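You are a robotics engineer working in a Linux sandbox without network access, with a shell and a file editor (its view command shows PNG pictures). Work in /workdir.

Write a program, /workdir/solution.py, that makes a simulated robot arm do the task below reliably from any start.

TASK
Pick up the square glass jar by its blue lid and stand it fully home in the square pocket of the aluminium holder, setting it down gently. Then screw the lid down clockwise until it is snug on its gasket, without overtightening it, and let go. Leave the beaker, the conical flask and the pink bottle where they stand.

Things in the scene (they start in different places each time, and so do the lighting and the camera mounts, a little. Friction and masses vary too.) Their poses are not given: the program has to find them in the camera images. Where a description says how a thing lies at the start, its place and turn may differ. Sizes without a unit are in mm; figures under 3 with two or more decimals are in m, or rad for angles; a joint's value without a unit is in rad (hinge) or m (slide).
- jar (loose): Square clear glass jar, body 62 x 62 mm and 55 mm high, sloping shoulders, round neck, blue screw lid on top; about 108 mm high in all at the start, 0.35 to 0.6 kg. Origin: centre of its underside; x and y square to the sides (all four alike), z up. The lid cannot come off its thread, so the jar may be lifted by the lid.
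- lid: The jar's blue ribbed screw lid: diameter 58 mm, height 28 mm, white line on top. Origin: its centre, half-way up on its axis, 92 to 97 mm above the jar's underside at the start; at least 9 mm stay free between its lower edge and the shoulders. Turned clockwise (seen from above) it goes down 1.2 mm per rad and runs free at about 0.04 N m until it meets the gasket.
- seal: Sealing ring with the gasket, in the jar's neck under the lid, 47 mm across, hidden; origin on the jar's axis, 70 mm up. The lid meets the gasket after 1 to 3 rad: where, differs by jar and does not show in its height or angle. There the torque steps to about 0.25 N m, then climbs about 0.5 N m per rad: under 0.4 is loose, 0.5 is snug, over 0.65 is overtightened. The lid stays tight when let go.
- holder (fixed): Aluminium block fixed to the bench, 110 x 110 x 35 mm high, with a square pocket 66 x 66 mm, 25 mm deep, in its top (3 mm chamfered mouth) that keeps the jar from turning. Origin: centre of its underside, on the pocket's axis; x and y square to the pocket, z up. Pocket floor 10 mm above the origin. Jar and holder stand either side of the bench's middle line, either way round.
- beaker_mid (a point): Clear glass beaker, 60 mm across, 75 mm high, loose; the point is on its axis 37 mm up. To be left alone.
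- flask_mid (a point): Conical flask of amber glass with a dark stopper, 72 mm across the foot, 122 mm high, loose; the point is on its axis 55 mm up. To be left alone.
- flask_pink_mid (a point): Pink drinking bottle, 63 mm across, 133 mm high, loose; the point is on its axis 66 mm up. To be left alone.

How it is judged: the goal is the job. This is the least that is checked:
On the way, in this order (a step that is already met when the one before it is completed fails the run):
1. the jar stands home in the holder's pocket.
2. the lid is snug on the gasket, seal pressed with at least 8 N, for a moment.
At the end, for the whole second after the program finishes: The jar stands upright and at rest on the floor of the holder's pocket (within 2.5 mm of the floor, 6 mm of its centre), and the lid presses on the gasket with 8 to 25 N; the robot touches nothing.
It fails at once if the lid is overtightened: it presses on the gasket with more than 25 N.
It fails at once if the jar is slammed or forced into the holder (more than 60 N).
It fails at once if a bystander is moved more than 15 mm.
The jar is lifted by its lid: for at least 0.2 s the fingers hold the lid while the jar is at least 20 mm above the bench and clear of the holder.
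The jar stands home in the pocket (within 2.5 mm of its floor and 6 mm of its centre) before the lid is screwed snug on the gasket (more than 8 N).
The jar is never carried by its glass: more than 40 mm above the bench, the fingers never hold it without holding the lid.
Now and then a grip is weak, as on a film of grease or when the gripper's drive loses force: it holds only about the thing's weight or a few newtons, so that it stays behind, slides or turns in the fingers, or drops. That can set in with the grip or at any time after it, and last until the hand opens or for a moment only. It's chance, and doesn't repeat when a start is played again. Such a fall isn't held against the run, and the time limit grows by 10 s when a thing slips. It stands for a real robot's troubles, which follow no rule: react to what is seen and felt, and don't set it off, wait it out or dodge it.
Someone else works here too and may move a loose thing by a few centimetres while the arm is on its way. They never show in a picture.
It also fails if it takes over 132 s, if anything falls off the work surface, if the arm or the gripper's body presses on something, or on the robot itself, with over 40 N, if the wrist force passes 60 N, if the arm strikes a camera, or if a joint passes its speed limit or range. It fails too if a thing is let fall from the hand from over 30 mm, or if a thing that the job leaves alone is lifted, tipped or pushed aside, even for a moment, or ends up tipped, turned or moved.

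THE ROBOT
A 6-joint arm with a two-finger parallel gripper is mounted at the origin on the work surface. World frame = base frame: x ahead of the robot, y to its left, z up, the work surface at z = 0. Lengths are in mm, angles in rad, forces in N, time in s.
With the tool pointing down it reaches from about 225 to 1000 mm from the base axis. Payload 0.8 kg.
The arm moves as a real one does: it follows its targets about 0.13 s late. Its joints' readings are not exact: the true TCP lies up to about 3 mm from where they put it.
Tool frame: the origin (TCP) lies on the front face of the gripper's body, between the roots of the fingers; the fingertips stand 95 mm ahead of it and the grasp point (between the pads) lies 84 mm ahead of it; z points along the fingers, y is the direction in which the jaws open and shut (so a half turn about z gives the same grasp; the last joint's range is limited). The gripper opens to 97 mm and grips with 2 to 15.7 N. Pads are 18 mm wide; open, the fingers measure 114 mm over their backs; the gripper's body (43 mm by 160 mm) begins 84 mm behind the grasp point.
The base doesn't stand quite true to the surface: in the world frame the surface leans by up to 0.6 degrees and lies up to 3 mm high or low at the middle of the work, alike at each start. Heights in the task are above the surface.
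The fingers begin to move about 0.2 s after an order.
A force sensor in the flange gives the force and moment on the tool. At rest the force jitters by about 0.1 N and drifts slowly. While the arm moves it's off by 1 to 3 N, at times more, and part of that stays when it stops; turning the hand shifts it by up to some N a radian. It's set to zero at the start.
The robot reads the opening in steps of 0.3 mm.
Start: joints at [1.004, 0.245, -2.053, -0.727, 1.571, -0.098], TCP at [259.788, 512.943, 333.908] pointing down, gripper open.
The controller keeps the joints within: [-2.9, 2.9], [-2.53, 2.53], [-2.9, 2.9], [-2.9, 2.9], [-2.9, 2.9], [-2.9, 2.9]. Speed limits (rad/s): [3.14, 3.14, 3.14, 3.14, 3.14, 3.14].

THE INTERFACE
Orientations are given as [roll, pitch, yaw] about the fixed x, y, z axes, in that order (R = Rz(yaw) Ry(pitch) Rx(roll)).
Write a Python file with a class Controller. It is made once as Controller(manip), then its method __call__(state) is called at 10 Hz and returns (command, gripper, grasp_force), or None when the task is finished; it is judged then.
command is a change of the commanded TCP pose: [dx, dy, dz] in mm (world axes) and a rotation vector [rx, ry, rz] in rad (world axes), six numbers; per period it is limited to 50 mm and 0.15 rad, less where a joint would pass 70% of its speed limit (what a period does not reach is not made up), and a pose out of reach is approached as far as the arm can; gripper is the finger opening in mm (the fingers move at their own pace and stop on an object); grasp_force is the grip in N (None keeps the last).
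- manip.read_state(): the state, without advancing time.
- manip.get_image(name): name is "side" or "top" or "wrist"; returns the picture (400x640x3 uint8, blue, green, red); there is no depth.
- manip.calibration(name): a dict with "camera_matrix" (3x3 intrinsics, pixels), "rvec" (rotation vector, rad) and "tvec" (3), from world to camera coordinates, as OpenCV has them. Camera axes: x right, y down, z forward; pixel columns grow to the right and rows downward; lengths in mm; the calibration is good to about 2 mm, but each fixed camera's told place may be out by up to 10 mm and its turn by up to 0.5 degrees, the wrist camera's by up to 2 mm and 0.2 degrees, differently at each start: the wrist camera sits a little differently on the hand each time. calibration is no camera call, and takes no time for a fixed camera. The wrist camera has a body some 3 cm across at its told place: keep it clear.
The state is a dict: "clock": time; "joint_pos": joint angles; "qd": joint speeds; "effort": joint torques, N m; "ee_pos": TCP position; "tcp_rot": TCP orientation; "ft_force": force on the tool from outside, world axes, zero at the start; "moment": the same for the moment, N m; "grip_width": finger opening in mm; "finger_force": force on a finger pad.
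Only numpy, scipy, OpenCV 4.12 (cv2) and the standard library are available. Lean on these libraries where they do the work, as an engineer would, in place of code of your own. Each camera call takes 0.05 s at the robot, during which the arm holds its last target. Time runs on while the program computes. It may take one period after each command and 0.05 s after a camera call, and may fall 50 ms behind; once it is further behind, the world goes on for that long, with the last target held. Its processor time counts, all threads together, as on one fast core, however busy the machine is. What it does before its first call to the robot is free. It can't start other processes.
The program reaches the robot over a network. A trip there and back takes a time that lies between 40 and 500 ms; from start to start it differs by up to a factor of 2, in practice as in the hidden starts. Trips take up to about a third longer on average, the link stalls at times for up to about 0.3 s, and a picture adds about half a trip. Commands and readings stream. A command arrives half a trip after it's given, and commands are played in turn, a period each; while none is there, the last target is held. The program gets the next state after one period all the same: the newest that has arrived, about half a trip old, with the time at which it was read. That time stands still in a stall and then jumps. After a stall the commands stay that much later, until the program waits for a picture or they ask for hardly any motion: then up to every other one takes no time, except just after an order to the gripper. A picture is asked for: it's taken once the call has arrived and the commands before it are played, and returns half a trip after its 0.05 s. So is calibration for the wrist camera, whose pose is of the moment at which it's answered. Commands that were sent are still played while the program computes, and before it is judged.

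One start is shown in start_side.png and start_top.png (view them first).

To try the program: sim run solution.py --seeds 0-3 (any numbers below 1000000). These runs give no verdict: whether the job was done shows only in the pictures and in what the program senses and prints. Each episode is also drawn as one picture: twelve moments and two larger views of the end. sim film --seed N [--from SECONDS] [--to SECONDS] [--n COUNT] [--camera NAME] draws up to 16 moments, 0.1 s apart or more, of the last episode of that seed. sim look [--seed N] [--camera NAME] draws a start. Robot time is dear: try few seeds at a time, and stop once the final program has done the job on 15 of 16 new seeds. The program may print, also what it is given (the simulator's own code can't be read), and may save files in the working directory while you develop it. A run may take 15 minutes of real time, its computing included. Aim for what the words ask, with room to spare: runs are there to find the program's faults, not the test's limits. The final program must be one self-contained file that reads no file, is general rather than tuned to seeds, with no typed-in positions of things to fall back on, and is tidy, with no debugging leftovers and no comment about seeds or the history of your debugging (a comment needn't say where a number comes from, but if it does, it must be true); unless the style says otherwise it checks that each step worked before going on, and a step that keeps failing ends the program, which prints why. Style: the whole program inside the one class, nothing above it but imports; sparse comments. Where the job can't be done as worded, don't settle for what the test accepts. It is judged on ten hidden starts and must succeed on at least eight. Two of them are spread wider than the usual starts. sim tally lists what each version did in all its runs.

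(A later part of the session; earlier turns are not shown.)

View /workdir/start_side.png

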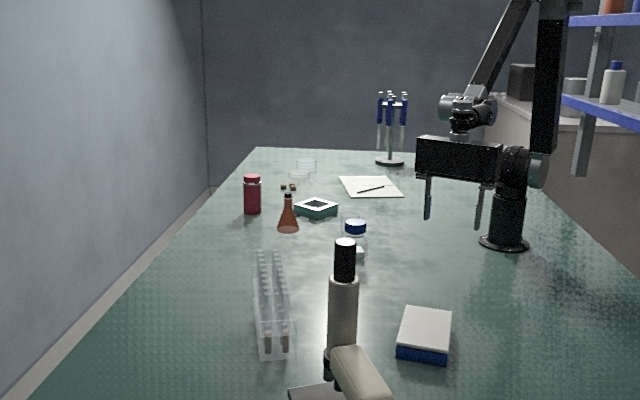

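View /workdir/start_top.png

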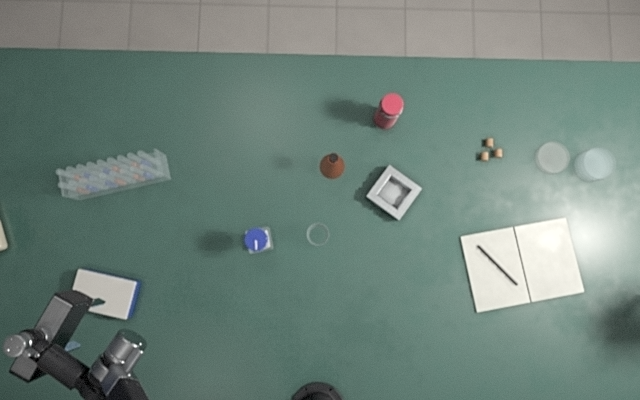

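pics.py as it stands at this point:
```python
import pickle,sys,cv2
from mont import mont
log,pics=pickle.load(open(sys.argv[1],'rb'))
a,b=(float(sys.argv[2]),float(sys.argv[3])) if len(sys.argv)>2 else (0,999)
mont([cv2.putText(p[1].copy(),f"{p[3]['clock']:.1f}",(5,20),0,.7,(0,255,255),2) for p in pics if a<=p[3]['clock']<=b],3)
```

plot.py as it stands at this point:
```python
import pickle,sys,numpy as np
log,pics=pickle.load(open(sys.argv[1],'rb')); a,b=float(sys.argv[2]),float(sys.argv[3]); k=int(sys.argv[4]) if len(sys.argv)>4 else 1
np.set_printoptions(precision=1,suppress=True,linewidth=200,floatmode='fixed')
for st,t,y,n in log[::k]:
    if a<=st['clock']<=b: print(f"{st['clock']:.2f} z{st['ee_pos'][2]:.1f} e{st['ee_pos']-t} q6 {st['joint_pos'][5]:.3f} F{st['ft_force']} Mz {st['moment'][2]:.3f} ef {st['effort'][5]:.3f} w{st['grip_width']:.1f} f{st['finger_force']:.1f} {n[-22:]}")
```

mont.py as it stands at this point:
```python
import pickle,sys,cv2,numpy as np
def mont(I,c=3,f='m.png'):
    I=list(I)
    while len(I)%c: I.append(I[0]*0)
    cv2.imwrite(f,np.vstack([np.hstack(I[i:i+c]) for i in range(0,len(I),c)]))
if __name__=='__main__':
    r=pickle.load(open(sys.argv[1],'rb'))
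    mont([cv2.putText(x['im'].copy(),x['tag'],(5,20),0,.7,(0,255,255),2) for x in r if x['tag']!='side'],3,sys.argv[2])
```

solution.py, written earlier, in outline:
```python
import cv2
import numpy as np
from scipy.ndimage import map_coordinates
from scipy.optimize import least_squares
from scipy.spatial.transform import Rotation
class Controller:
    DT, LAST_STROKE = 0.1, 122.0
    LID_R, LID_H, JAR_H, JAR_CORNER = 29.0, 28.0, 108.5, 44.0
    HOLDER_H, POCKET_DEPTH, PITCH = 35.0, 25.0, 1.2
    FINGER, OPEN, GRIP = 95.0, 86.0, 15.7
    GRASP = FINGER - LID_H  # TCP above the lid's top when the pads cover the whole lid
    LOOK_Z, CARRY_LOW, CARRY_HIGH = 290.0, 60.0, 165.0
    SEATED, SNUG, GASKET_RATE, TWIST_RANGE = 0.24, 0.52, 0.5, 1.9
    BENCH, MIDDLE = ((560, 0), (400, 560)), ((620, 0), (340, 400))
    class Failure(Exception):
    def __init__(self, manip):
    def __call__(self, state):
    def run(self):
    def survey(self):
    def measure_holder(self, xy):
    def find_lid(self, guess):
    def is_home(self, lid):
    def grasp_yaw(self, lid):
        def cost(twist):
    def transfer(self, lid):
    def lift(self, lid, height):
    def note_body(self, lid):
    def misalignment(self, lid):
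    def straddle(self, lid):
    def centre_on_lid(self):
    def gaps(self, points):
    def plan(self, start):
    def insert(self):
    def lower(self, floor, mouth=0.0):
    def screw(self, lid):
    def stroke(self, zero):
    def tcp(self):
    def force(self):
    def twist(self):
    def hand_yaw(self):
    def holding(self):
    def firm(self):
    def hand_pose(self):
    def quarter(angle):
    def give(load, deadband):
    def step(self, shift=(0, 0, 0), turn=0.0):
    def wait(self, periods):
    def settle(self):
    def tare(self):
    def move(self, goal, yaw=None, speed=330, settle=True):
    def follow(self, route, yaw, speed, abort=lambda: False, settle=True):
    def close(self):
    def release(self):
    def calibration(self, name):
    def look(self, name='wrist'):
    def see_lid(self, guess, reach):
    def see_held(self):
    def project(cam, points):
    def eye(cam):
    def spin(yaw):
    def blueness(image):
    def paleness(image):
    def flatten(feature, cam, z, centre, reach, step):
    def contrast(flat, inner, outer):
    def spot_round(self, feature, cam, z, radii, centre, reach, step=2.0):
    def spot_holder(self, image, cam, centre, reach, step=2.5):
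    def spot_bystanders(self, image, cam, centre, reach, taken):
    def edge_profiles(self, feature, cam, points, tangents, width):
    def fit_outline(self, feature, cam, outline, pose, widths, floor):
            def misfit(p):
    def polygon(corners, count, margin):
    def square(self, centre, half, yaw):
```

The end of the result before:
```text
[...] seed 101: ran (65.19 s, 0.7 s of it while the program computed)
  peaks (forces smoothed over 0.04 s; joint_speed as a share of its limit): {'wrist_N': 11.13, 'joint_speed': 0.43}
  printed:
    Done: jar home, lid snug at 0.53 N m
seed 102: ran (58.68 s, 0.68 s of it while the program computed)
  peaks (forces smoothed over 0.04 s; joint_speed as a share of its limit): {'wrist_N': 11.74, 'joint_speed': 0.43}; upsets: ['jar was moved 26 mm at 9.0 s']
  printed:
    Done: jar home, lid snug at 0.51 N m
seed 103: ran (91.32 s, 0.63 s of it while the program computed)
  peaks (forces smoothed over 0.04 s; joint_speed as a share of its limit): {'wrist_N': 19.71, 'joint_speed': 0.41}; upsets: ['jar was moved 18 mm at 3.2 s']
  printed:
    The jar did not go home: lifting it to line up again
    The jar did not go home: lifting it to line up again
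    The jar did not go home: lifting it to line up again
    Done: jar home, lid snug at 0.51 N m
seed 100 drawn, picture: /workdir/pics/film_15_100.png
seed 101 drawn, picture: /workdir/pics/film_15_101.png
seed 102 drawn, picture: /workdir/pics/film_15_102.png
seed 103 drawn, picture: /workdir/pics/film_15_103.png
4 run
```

```bash
cd /workdir; cat solution.py wrap.py > dev.py; sim run dev.py --seeds 103; f=$(ls -t d/r_* | head -1); python3 pics.py $f 1 45
```

View /workdir/m.png

```text
seed 103: ran (76.85 s, 0.77 s of it while the program computed)
  peaks (forces smoothed over 0.04 s; joint_speed as a share of its limit): {'wrist_N': 17.95, 'joint_speed': 0.4}; upsets: ['jar was moved 18 mm at 3.2 s']
  printed:
    5.6 holder [ 445.99 -305.01   37.06    0.22] 0.99
    9.4 holder [ 447.   -301.36   36.09    0.22] 1.0
    9.4 H [ 447.89 -303.57   36.58] 12.8 top [ 450. -285.] off [ 2.27 -0.73]
    13.6 lid [440.22  25.09 107.89] 0.94 hand [ -13.14  -13.27 -183.62]
    17.4 lid [441.37  26.05 108.31] 0.78 hand [  -0.52    1.16 -109.3 ]
    17.4 jar 60.0
    20.6 lid [441.34  26.54 107.39] 0.73 hand [ -0.39   0.01 -68.01]
    21.6 jar 60.8
    21.6 plan 60.0 gap 10.0 n 3
    24.8 lid [441.57  27.   118.77] 0.68 hand [ -0.33   0.37 -67.46]
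    24.8 jar 60.8
    27.2 lid [441.52  26.85 166.88] 0.69 hand [ -0.17   0.35 -67.33]
    27.2 jar 60.8
    32.6 lid [ 447.22 -302.77  165.83] 0.67 hand [ -1.     0.36 -68.52]
    36.9 lower True 21.8
    37.6 lid [ 450.06 -305.73  141.69] 0.68 hand [  0.03   0.29 -67.99]
    The jar did not go home: lifting it to line up again
    39.9 lid [ 447.85 -303.73  162.08] 0.68 hand [ -0.97   0.37 -68.47]
    44.2 lower True 21.8
    44.9 lid [ 450.36 -305.23  141.66] 0.68 hand [  0.05   0.29 -67.95]
    The jar did not go home: lifting it to line up again
    47.4 lid [ 448.04 -303.4   162.08] 0.68 hand [ -0.94   0.36 -68.42]
    51.4 lower True 22.7
    52.0 lid [ 453.2  -307.66  142.36] 0.65 hand [ -0.22   0.3  -68.15]
    The jar did not go home: lifting it to line up again
    54.3 lid [ 451.39 -305.48  162.02] 0.68 hand [ -0.97   0.38 -68.45]
    58.4 lower True 21.8
    59.0 lid [ 446.39 -303.02  141.55] 0.66 hand [ -0.38   0.43 -68.11]
    The jar did not go home: lifting it to line up again
    61.4 lid [ 444.4  -301.73  162.47] 0.68 hand [ -0.91   0.38 -68.14]
    65.4 lower True 22.1
    66.0 lid [ 452.17 -301.79  141.57] 0.67 hand [ -0.29   0.36 -68.02]
    The jar did not go home: lifting it to line up again
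    68.6 lid [ 450.26 -300.25  162.11] 0.67 hand [ -0.87   0.37 -68.1 ]
    72.8 lower True 22.7
    73.4 lid [ 447.86 -308.69  142.48] 0.64 hand [  0.01   0.33 -67.7 ]
    The jar did not go home: lifting it to line up again
    Stopped: the jar does not enter the pocket
    d/r_448_-304.pk
seed 103 drawn, picture: /workdir/pics/film_16_103.png
1 run
```

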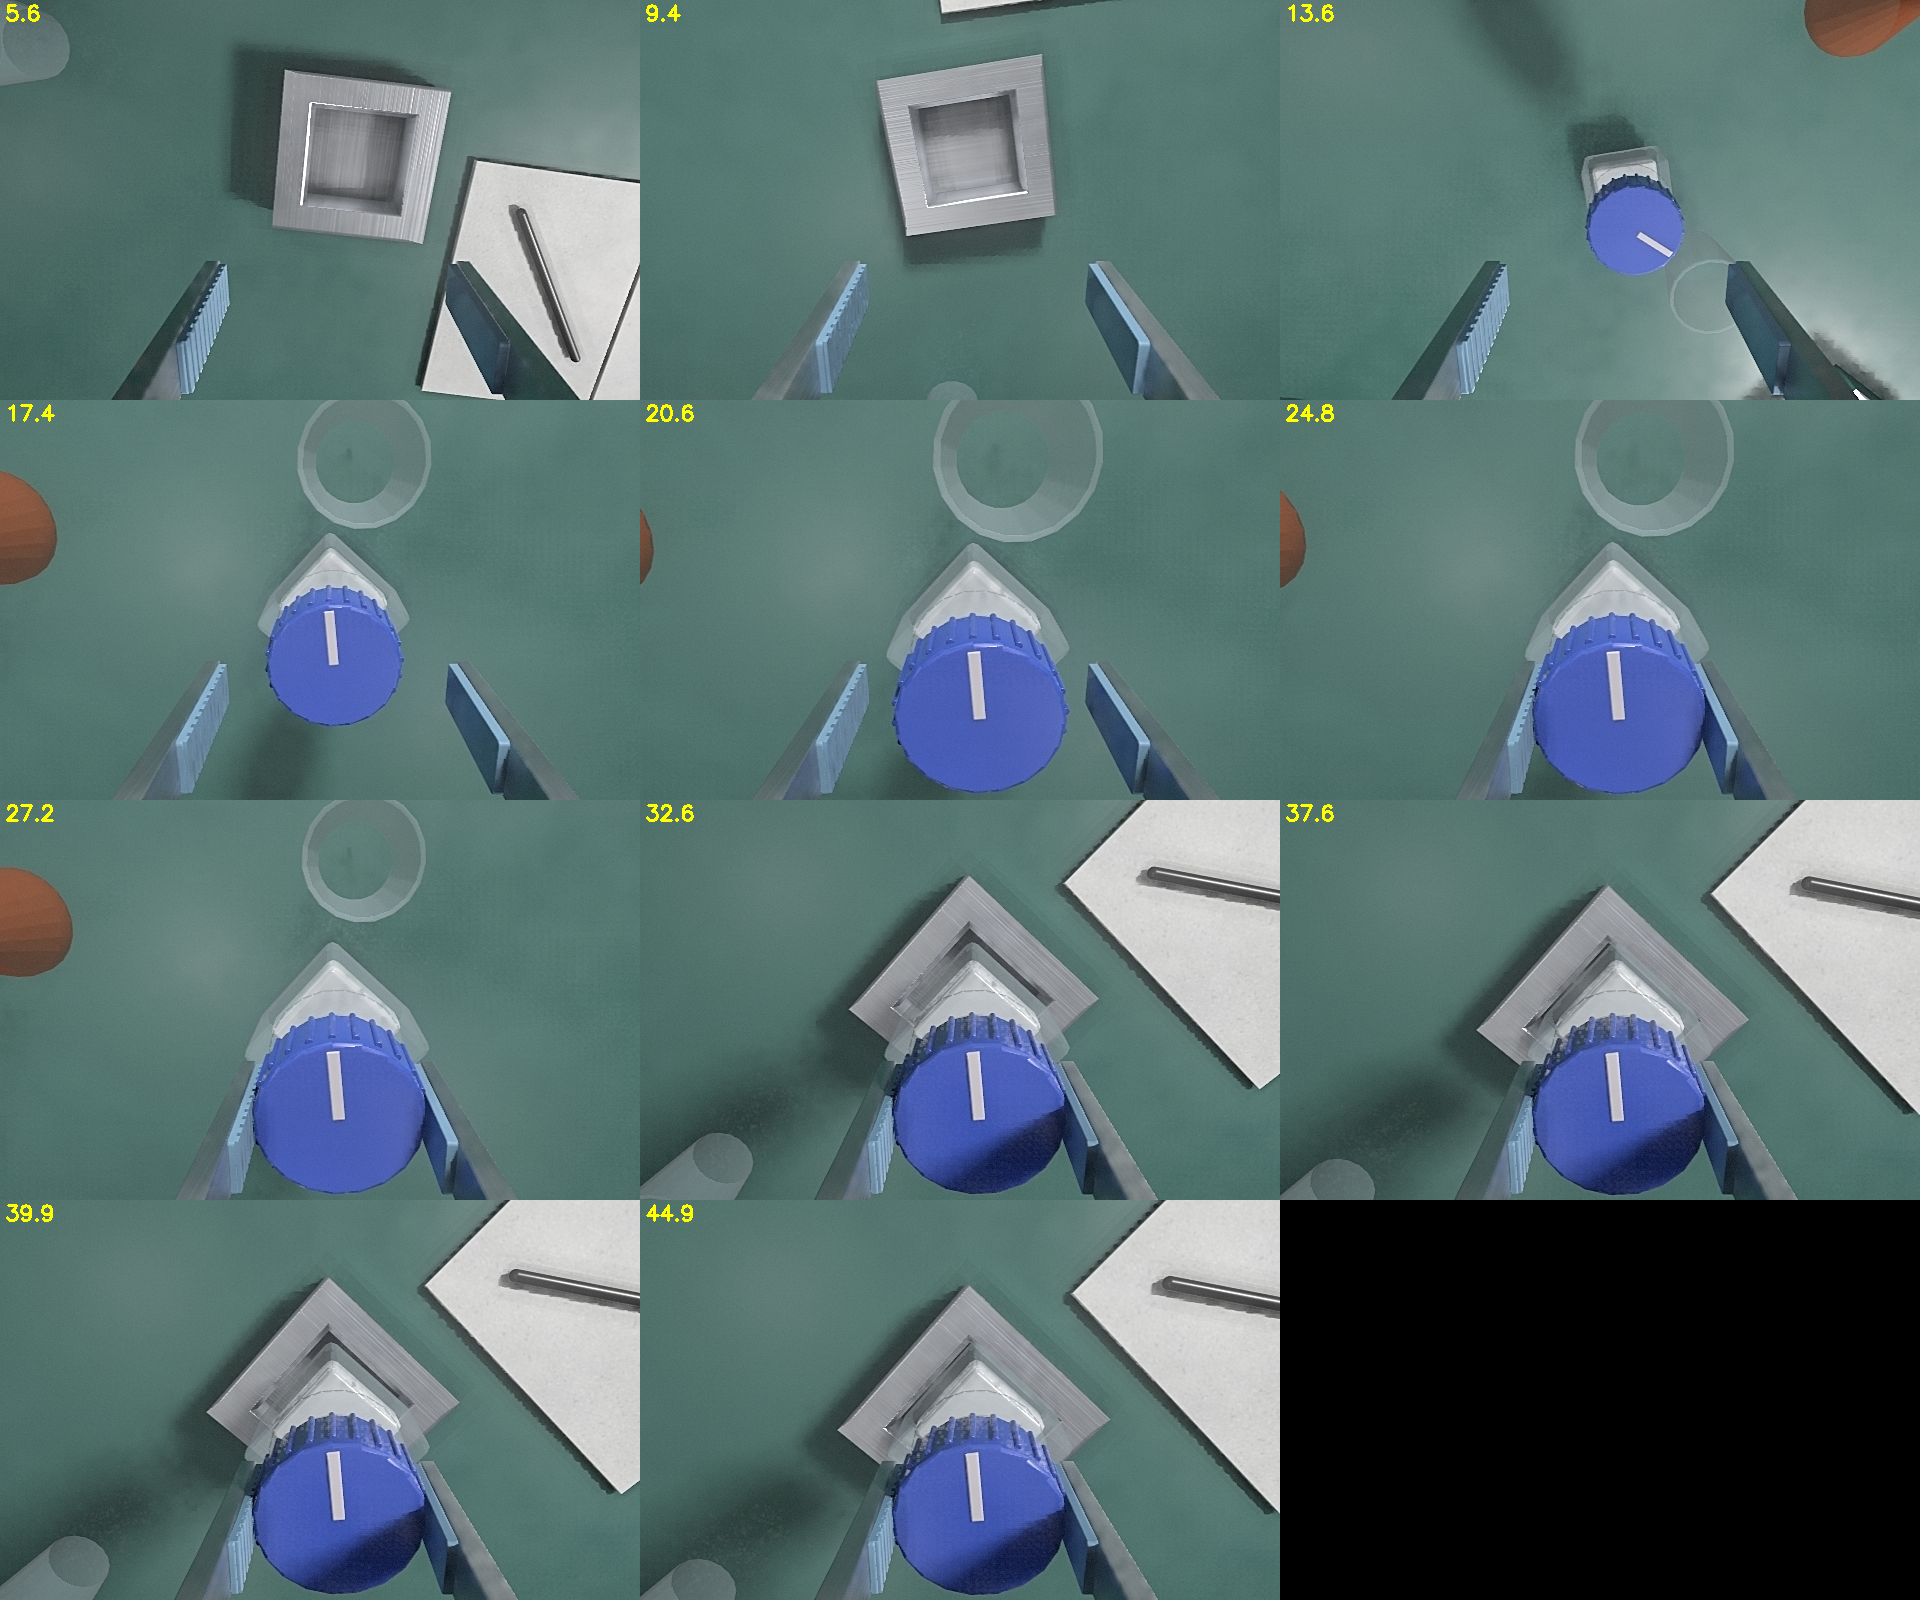

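```bash
cd /workdir; f=d/r_448_-304.pk; python3 plot.py $f 34.2 37.3
cat > t7.py <<'E'
import pickle,glob,cv2,numpy as np,sys
from solution import Controller
from mont import mont
np.set_printoptions(precision=2,suppress=True)
c=Controller(None); I=[]
log,pics=pickle.load(open('d/r_448_-304.pk','rb'))
H=np.array([447.89,-303.57,36.58,np.radians(12.8)])
for i,(name,im,cam,st) in enumerate(pics):
    if i in(1,2,8,9,10,11):
        p,q=c.fit_holder(im,cam,H); print(st['clock'],p,np.degrees(p[3]),q,st['ee_pos'],np.degrees(st['tcp_rot']))
        big=cv2.resize(im,None,fx=3,fy=3,interpolation=cv2.INTER_CUBIC)
        h=p if i<3 else H
        for half in (55,36):
            for u in c.project(cam,c.polygon(c.square(h[:3],half,h[3]),20,.02)[0]): cv2.circle(big,(u*3+1).round().astype(int),1,(0,0,255),-1)
        if i>3:
            l,_=c.fit_lid(c.blueness(im),cam,st['ee_pos']-(0,0,67)); y=c.fit_jar(im,cam,l); print('  jar',l,y and np.degrees(y))
            for u in c.project(cam,c.polygon(c.square(l-(0,0,108.5),31,H[3]),20,.02)[0]): cv2.circle(big,(u*3+1).round().astype(int),1,(0,255,0),-1)
        I.append(big[130:830,600:1400])
mont(I,3)
E
python3 t7.py
```

View /workdir/m.png

```text
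34.24 z220.5 e[0.3 0.3 0.7] q6 -0.097 F[-1.8 -1.1 -4.1] Mz -0.048 ef -0.224 w57.7 f15.7 nsert/lower/lower/tare
34.34 z220.5 e[0.3 0.3 2.3] q6 -0.097 F[-1.9 -1.5 -4.2] Mz -0.063 ef -0.238 w57.7 f15.7 fer/insert/lower/lower
34.44 z220.5 e[0.1 0.1 3.8] q6 -0.097 F[-2.4 -1.2 -4.0] Mz -0.051 ef -0.242 w57.7 f15.7 fer/insert/lower/lower
34.54 z220.5 e[ 0.0 -0.0  5.4] q6 -0.097 F[-2.1 -1.5 -4.1] Mz -0.060 ef -0.223 w57.7 f15.7 fer/insert/lower/lower
34.61 z220.5 e[-0.0 -0.0  6.0] q6 -0.097 F[-1.5 -1.3 -3.8] Mz -0.043 ef -0.252 w57.7 f15.7 fer/insert/lower/lower
34.70 z220.4 e[-0.1 -0.1  6.6] q6 -0.097 F[-1.8 -1.5 -3.7] Mz -0.056 ef -0.229 w57.7 f15.7 fer/insert/lower/lower
34.85 z220.4 e[-0.1 -0.1  7.2] q6 -0.097 F[-1.7 -1.2 -4.1] Mz -0.050 ef -0.213 w57.7 f15.7 fer/insert/lower/lower
34.91 z220.6 e[-0.0 -0.1  8.0] q6 -0.097 F[-2.3 -1.1 -3.8] Mz -0.050 ef -0.196 w57.7 f15.7 fer/insert/lower/lower
35.00 z219.8 e[ 0.1 -0.2  7.7] q6 -0.097 F[-2.1 -0.9 -3.7] Mz -0.062 ef -0.208 w57.7 f15.7 fer/insert/lower/lower
35.08 z218.1 e[-0.0 -0.1  6.7] q6 -0.097 F[-2.1 -0.9 -4.4] Mz -0.061 ef -0.190 w57.7 f15.7 fer/insert/lower/lower
35.18 z216.3 e[-0.1 -0.0  5.4] q6 -0.097 F[-1.9 -1.2 -3.6] Mz -0.059 ef -0.220 w57.7 f15.7 fer/insert/lower/lower
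35.27 z215.4 e[-0.1 -0.0  5.1] q6 -0.097 F[-1.8 -1.6 -3.9] Mz -0.065 ef -0.231 w57.7 f15.7 fer/insert/lower/lower
35.38 z214.7 e[-0.0 -0.1  5.1] q6 -0.097 F[-2.1 -1.4 -3.8] Mz -0.055 ef -0.222 w57.7 f15.7 fer/insert/lower/lower
35.48 z214.2 e[-0.0 -0.1  5.1] q6 -0.097 F[-1.8 -1.3 -4.3] Mz -0.059 ef -0.223 w57.7 f15.7 fer/insert/lower/lower
35.53 z213.8 e[-0.0 -0.1  5.4] q6 -0.097 F[-2.1 -1.4 -4.3] Mz -0.054 ef -0.210 w57.7 f15.7 fer/insert/lower/lower
35.63 z213.2 e[-0.1 -0.1  5.4] q6 -0.097 F[-2.1 -0.9 -4.2] Mz -0.064 ef -0.243 w57.7 f15.7 fer/insert/lower/lower
35.85 z212.0 e[-0.0 -0.1  4.8] q6 -0.097 F[-1.9 -1.4 -3.7] Mz -0.062 ef -0.202 w57.7 f15.7 fer/insert/lower/lower
35.95 z211.4 e[-0.1 -0.1  4.8] q6 -0.097 F[-2.2 -0.9 -3.9] Mz -0.066 ef -0.245 w57.7 f15.7 fer/insert/lower/lower
35.96 z211.4 e[-0.0 -0.1  5.4] q6 -0.097 F[-2.0 -1.0 -4.0] Mz -0.082 ef -0.198 w57.7 f15.7 fer/insert/lower/lower
36.06 z210.9 e[ 0.0 -0.1  5.5] q6 -0.097 F[-2.2 -0.5 -3.1] Mz -0.056 ef -0.224 w57.7 f15.7 fer/insert/lower/lower
36.22 z210.6 e[ 0.3 -0.4  5.1] q6 -0.097 F[-2.7 -0.7  0.1] Mz -0.087 ef -0.217 w57.7 f15.7 ert/lower/lower/settle
36.31 z210.4 e[ 0.5 -0.5  4.9] q6 -0.097 F[-2.8  0.1  3.1] Mz -0.092 ef -0.220 w57.7 f15.7 ert/lower/lower/settle
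36.45 z210.1 e[ 0.8 -0.7  4.7] q6 -0.097 F[-3.6  1.4  7.0] Mz -0.088 ef -0.241 w57.7 f15.7 ert/lower/lower/settle
36.55 z209.9 e[ 1.0 -0.9  4.5] q6 -0.097 F[-4.0  1.7  8.9] Mz -0.093 ef -0.213 w57.7 f15.7 ert/lower/lower/settle
36.60 z209.9 e[ 1.1 -0.9  4.4] q6 -0.097 F[-3.8  2.2  9.5] Mz -0.088 ef -0.212 w57.7 f15.7 ert/lower/lower/settle
36.70 z209.8 e[ 1.2 -1.1  4.3] q6 -0.097 F[-4.4  2.3 11.8] Mz -0.111 ef -0.233 w57.7 f15.7 ert/lower/lower/settle
36.85 z209.7 e[ 1.5 -1.3  3.5] q6 -0.097 F[-5.0  2.5 13.4] Mz -0.113 ef -0.217 w57.7 f15.7 fer/insert/move/follow
5.6083 [ 445.99 -305.01   37.06    0.22] 12.869467546206785 0.99 [ 423.83 -293.71  270.76] [-180.      0.     19.25]
9.3833 [ 447.01 -301.36   36.1     0.22] 12.71863139434397 1.0 [ 444.21 -276.75  270.73] [180.     0.   -85.93]
32.6417 [ 448.1  -303.76   36.61    0.22] 12.876754834702853 0.74 [ 447.84 -303.64  234.34] [180.     0.   -34.89]
  jar [ 447.22 -302.77  165.82] 11.25
37.5667 [ 448.33 -303.74   36.74    0.22] 12.856842566479443 0.68 [ 449.87 -305.95  209.67] [179.95  -0.61 -34.65]
  jar [ 450.06 -305.73  141.69] 12.75
39.925 [ 448.18 -303.72   36.55    0.23] 12.922787571699466 0.71 [ 448.43 -304.58  230.54] [180.     0.01 -34.63]
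  jar [ 447.85 -303.73  162.08] 12.75
44.85 [ 448.35 -303.73   36.77    0.22] 12.825739551878737 0.67 [ 450.15 -305.43  209.61] [179.94  -0.6  -34.71]
  jar [ 450.36 -305.23  141.66] 13.5
```

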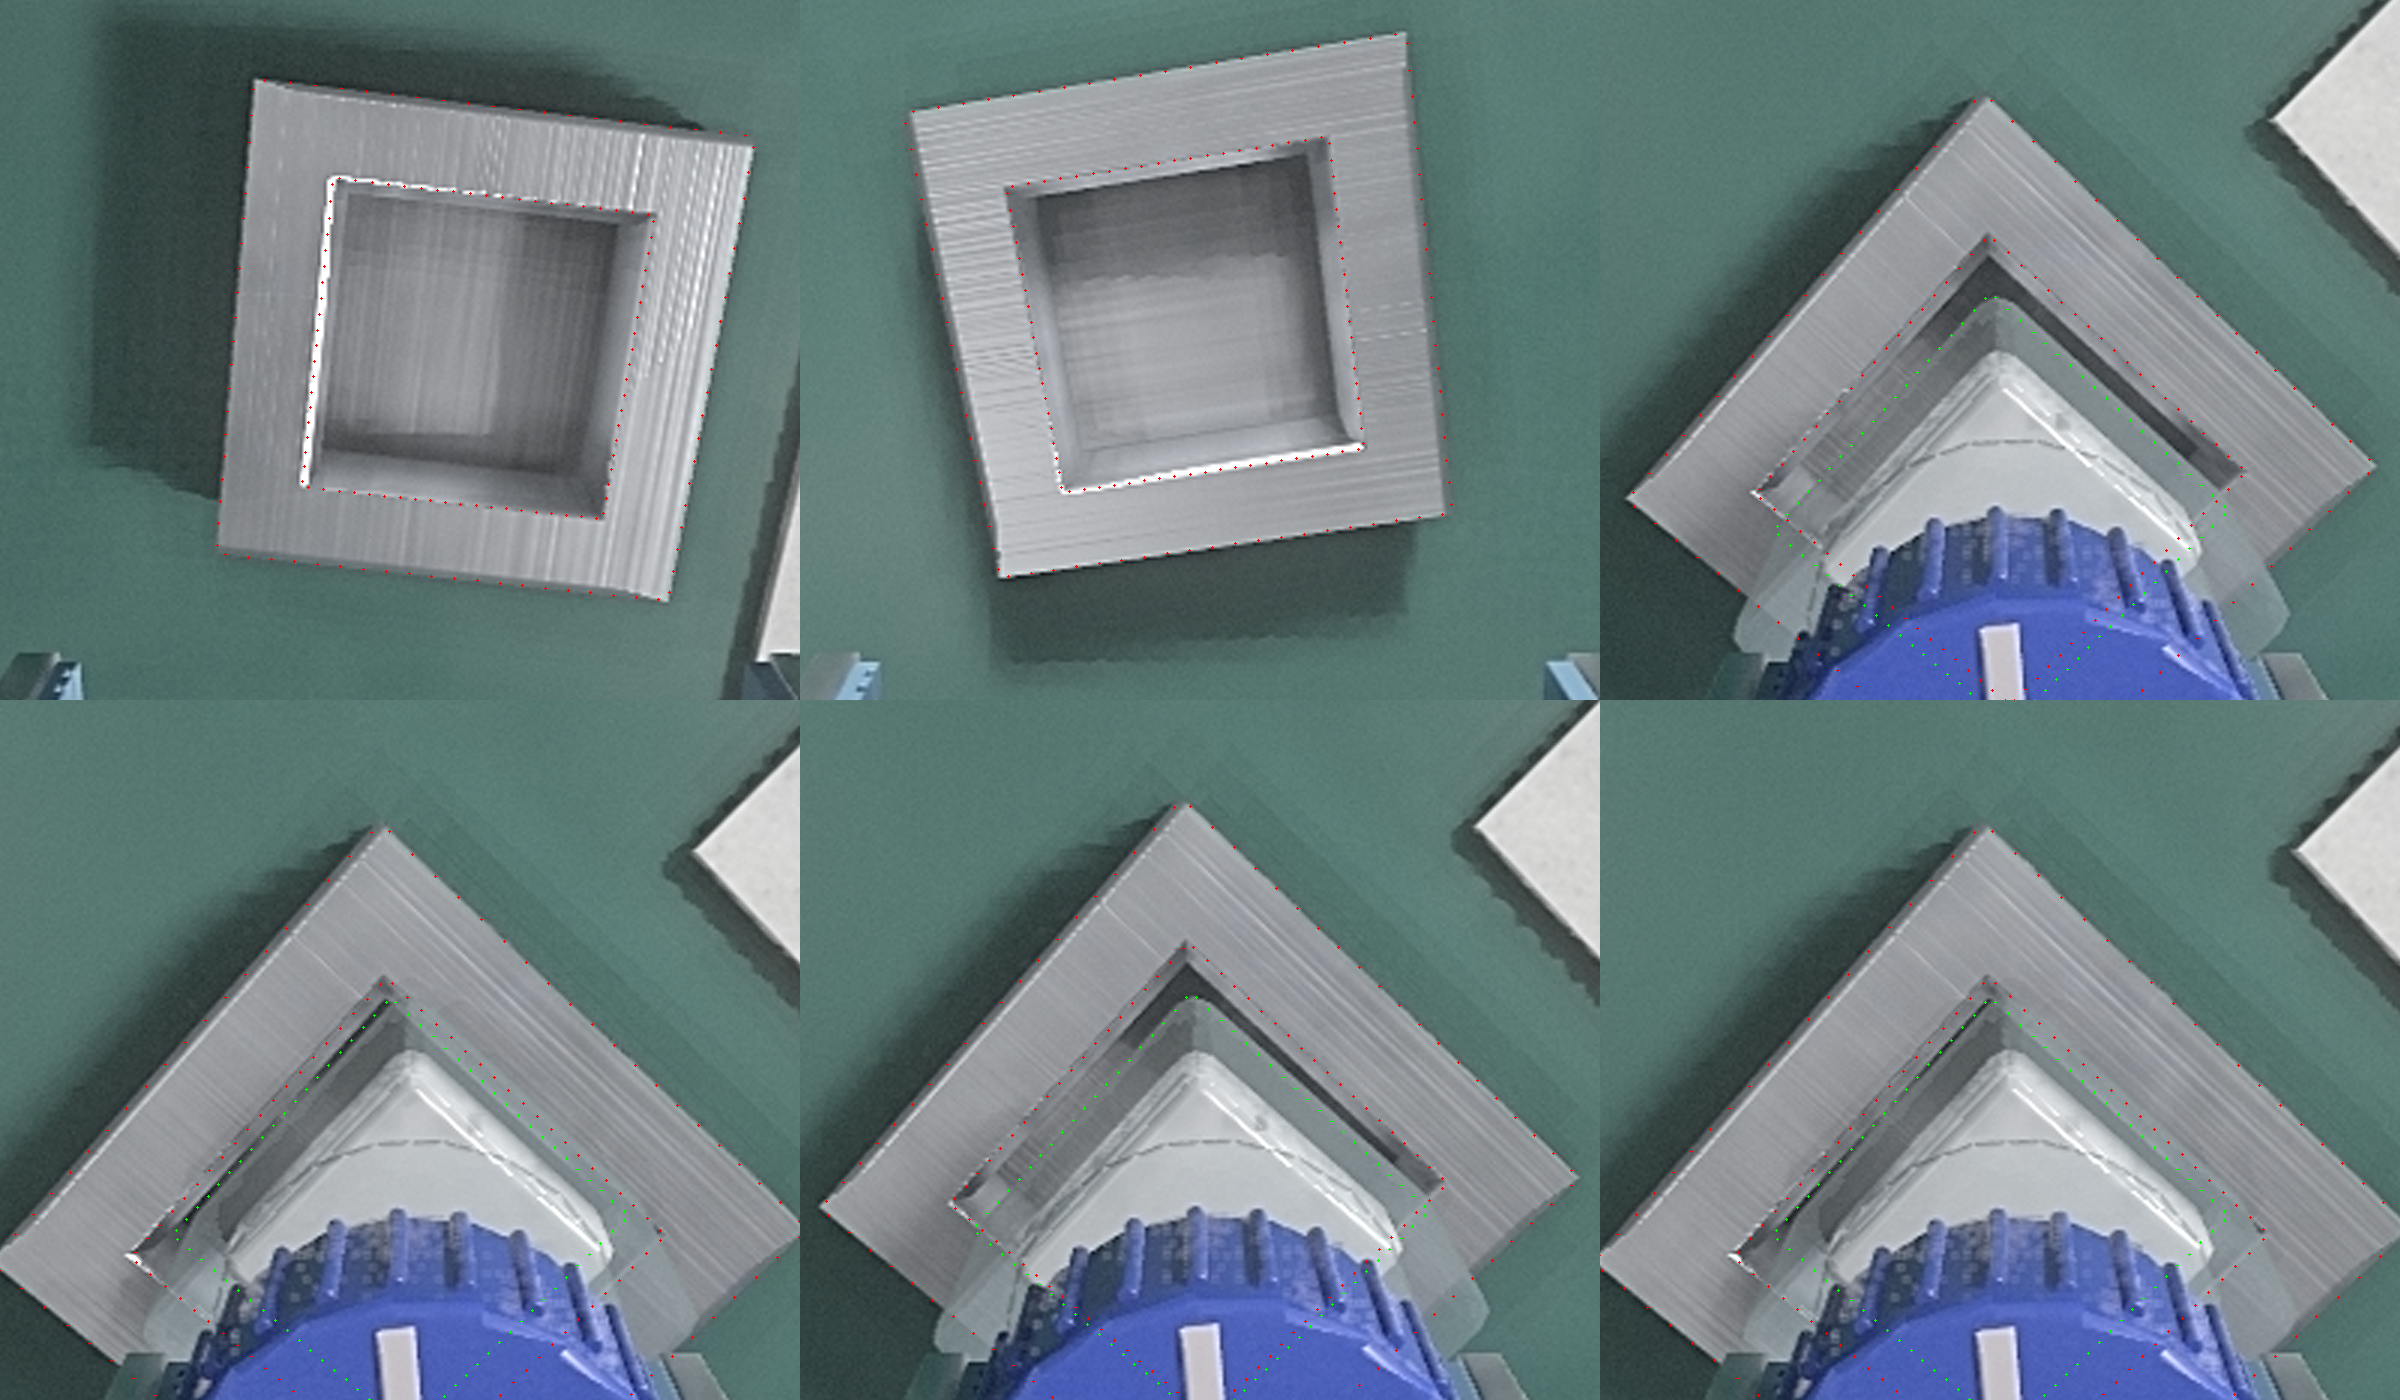

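```bash
cd /workdir; cat > t8.py <<'E'
import pickle,glob,cv2,numpy as np,sys
from solution import Controller
np.set_printoptions(precision=2,suppress=True,linewidth=200)
c=Controller(None); D=[]
for f in sorted(glob.glob('d/r_*')):
    log,pics=pickle.load(open(f,'rb'))
    ph=lambda t:[l[3] for l in log if l[0]['clock']<t][-1]
    first=[i for i,p in enumerate(pics) if ph(p[3]['clock']).startswith('screw') and p[3]['joint_pos'][5]<-1.8]
    D.append((f,pics,first[0] if first else None))
for R in (29,28.75,28.5,28.25):
    c.LID_R=R; E=[];Z=[];X=[];S=[]
    for f,pics,k in D:
        def fit(i,z):
            n,im,cam,st=pics[i]; b=c.blueness(im); g=c.spot_round(b,cam,z-6,(0,26),st['ee_pos'][:2],(90,90))[1]
            return c.fit_lid(b,cam,np.r_[g,z])[0],st['tcp_rot'][2]
        (a,ya),(b,yb)=fit(4,107),fit(5,107); Z.append(b[2]-a[2]); X.append((c.spin(-yb)@(b-a)[:2])[0])
        if k:
            (a,ya),(b,yb)=fit(k-1,116),fit(k,116); E.append(np.linalg.solve(c.spin(ya)-c.spin(yb),(a-b)[:2]))
    E=np.array(E); print(R,'ex',E[:,0],E.mean(0),'dz',np.mean(Z).round(2),'dx',np.mean(X).round(2))
E
python3 t8.py
```

```text
29 ex [-0.38 -1.2  -0.94 -1.02 -1.44 -2.04 -1.17] [-1.17  0.11] dz -0.7 dx -0.36
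28.75 ex [ 0.27 -0.57 -0.37 -0.35 -0.81 -1.4  -0.56] [-0.54  0.15] dz -1.0 dx -0.31
28.5 ex [ 0.9   0.09  0.22  0.28 -0.2  -0.62  0.06] [0.1  0.22] dz -1.33 dx -0.29
28.25 ex [1.62 0.77 0.82 0.86 0.33 0.16 0.68] [0.75 0.27] dz -1.69 dx -0.3
```

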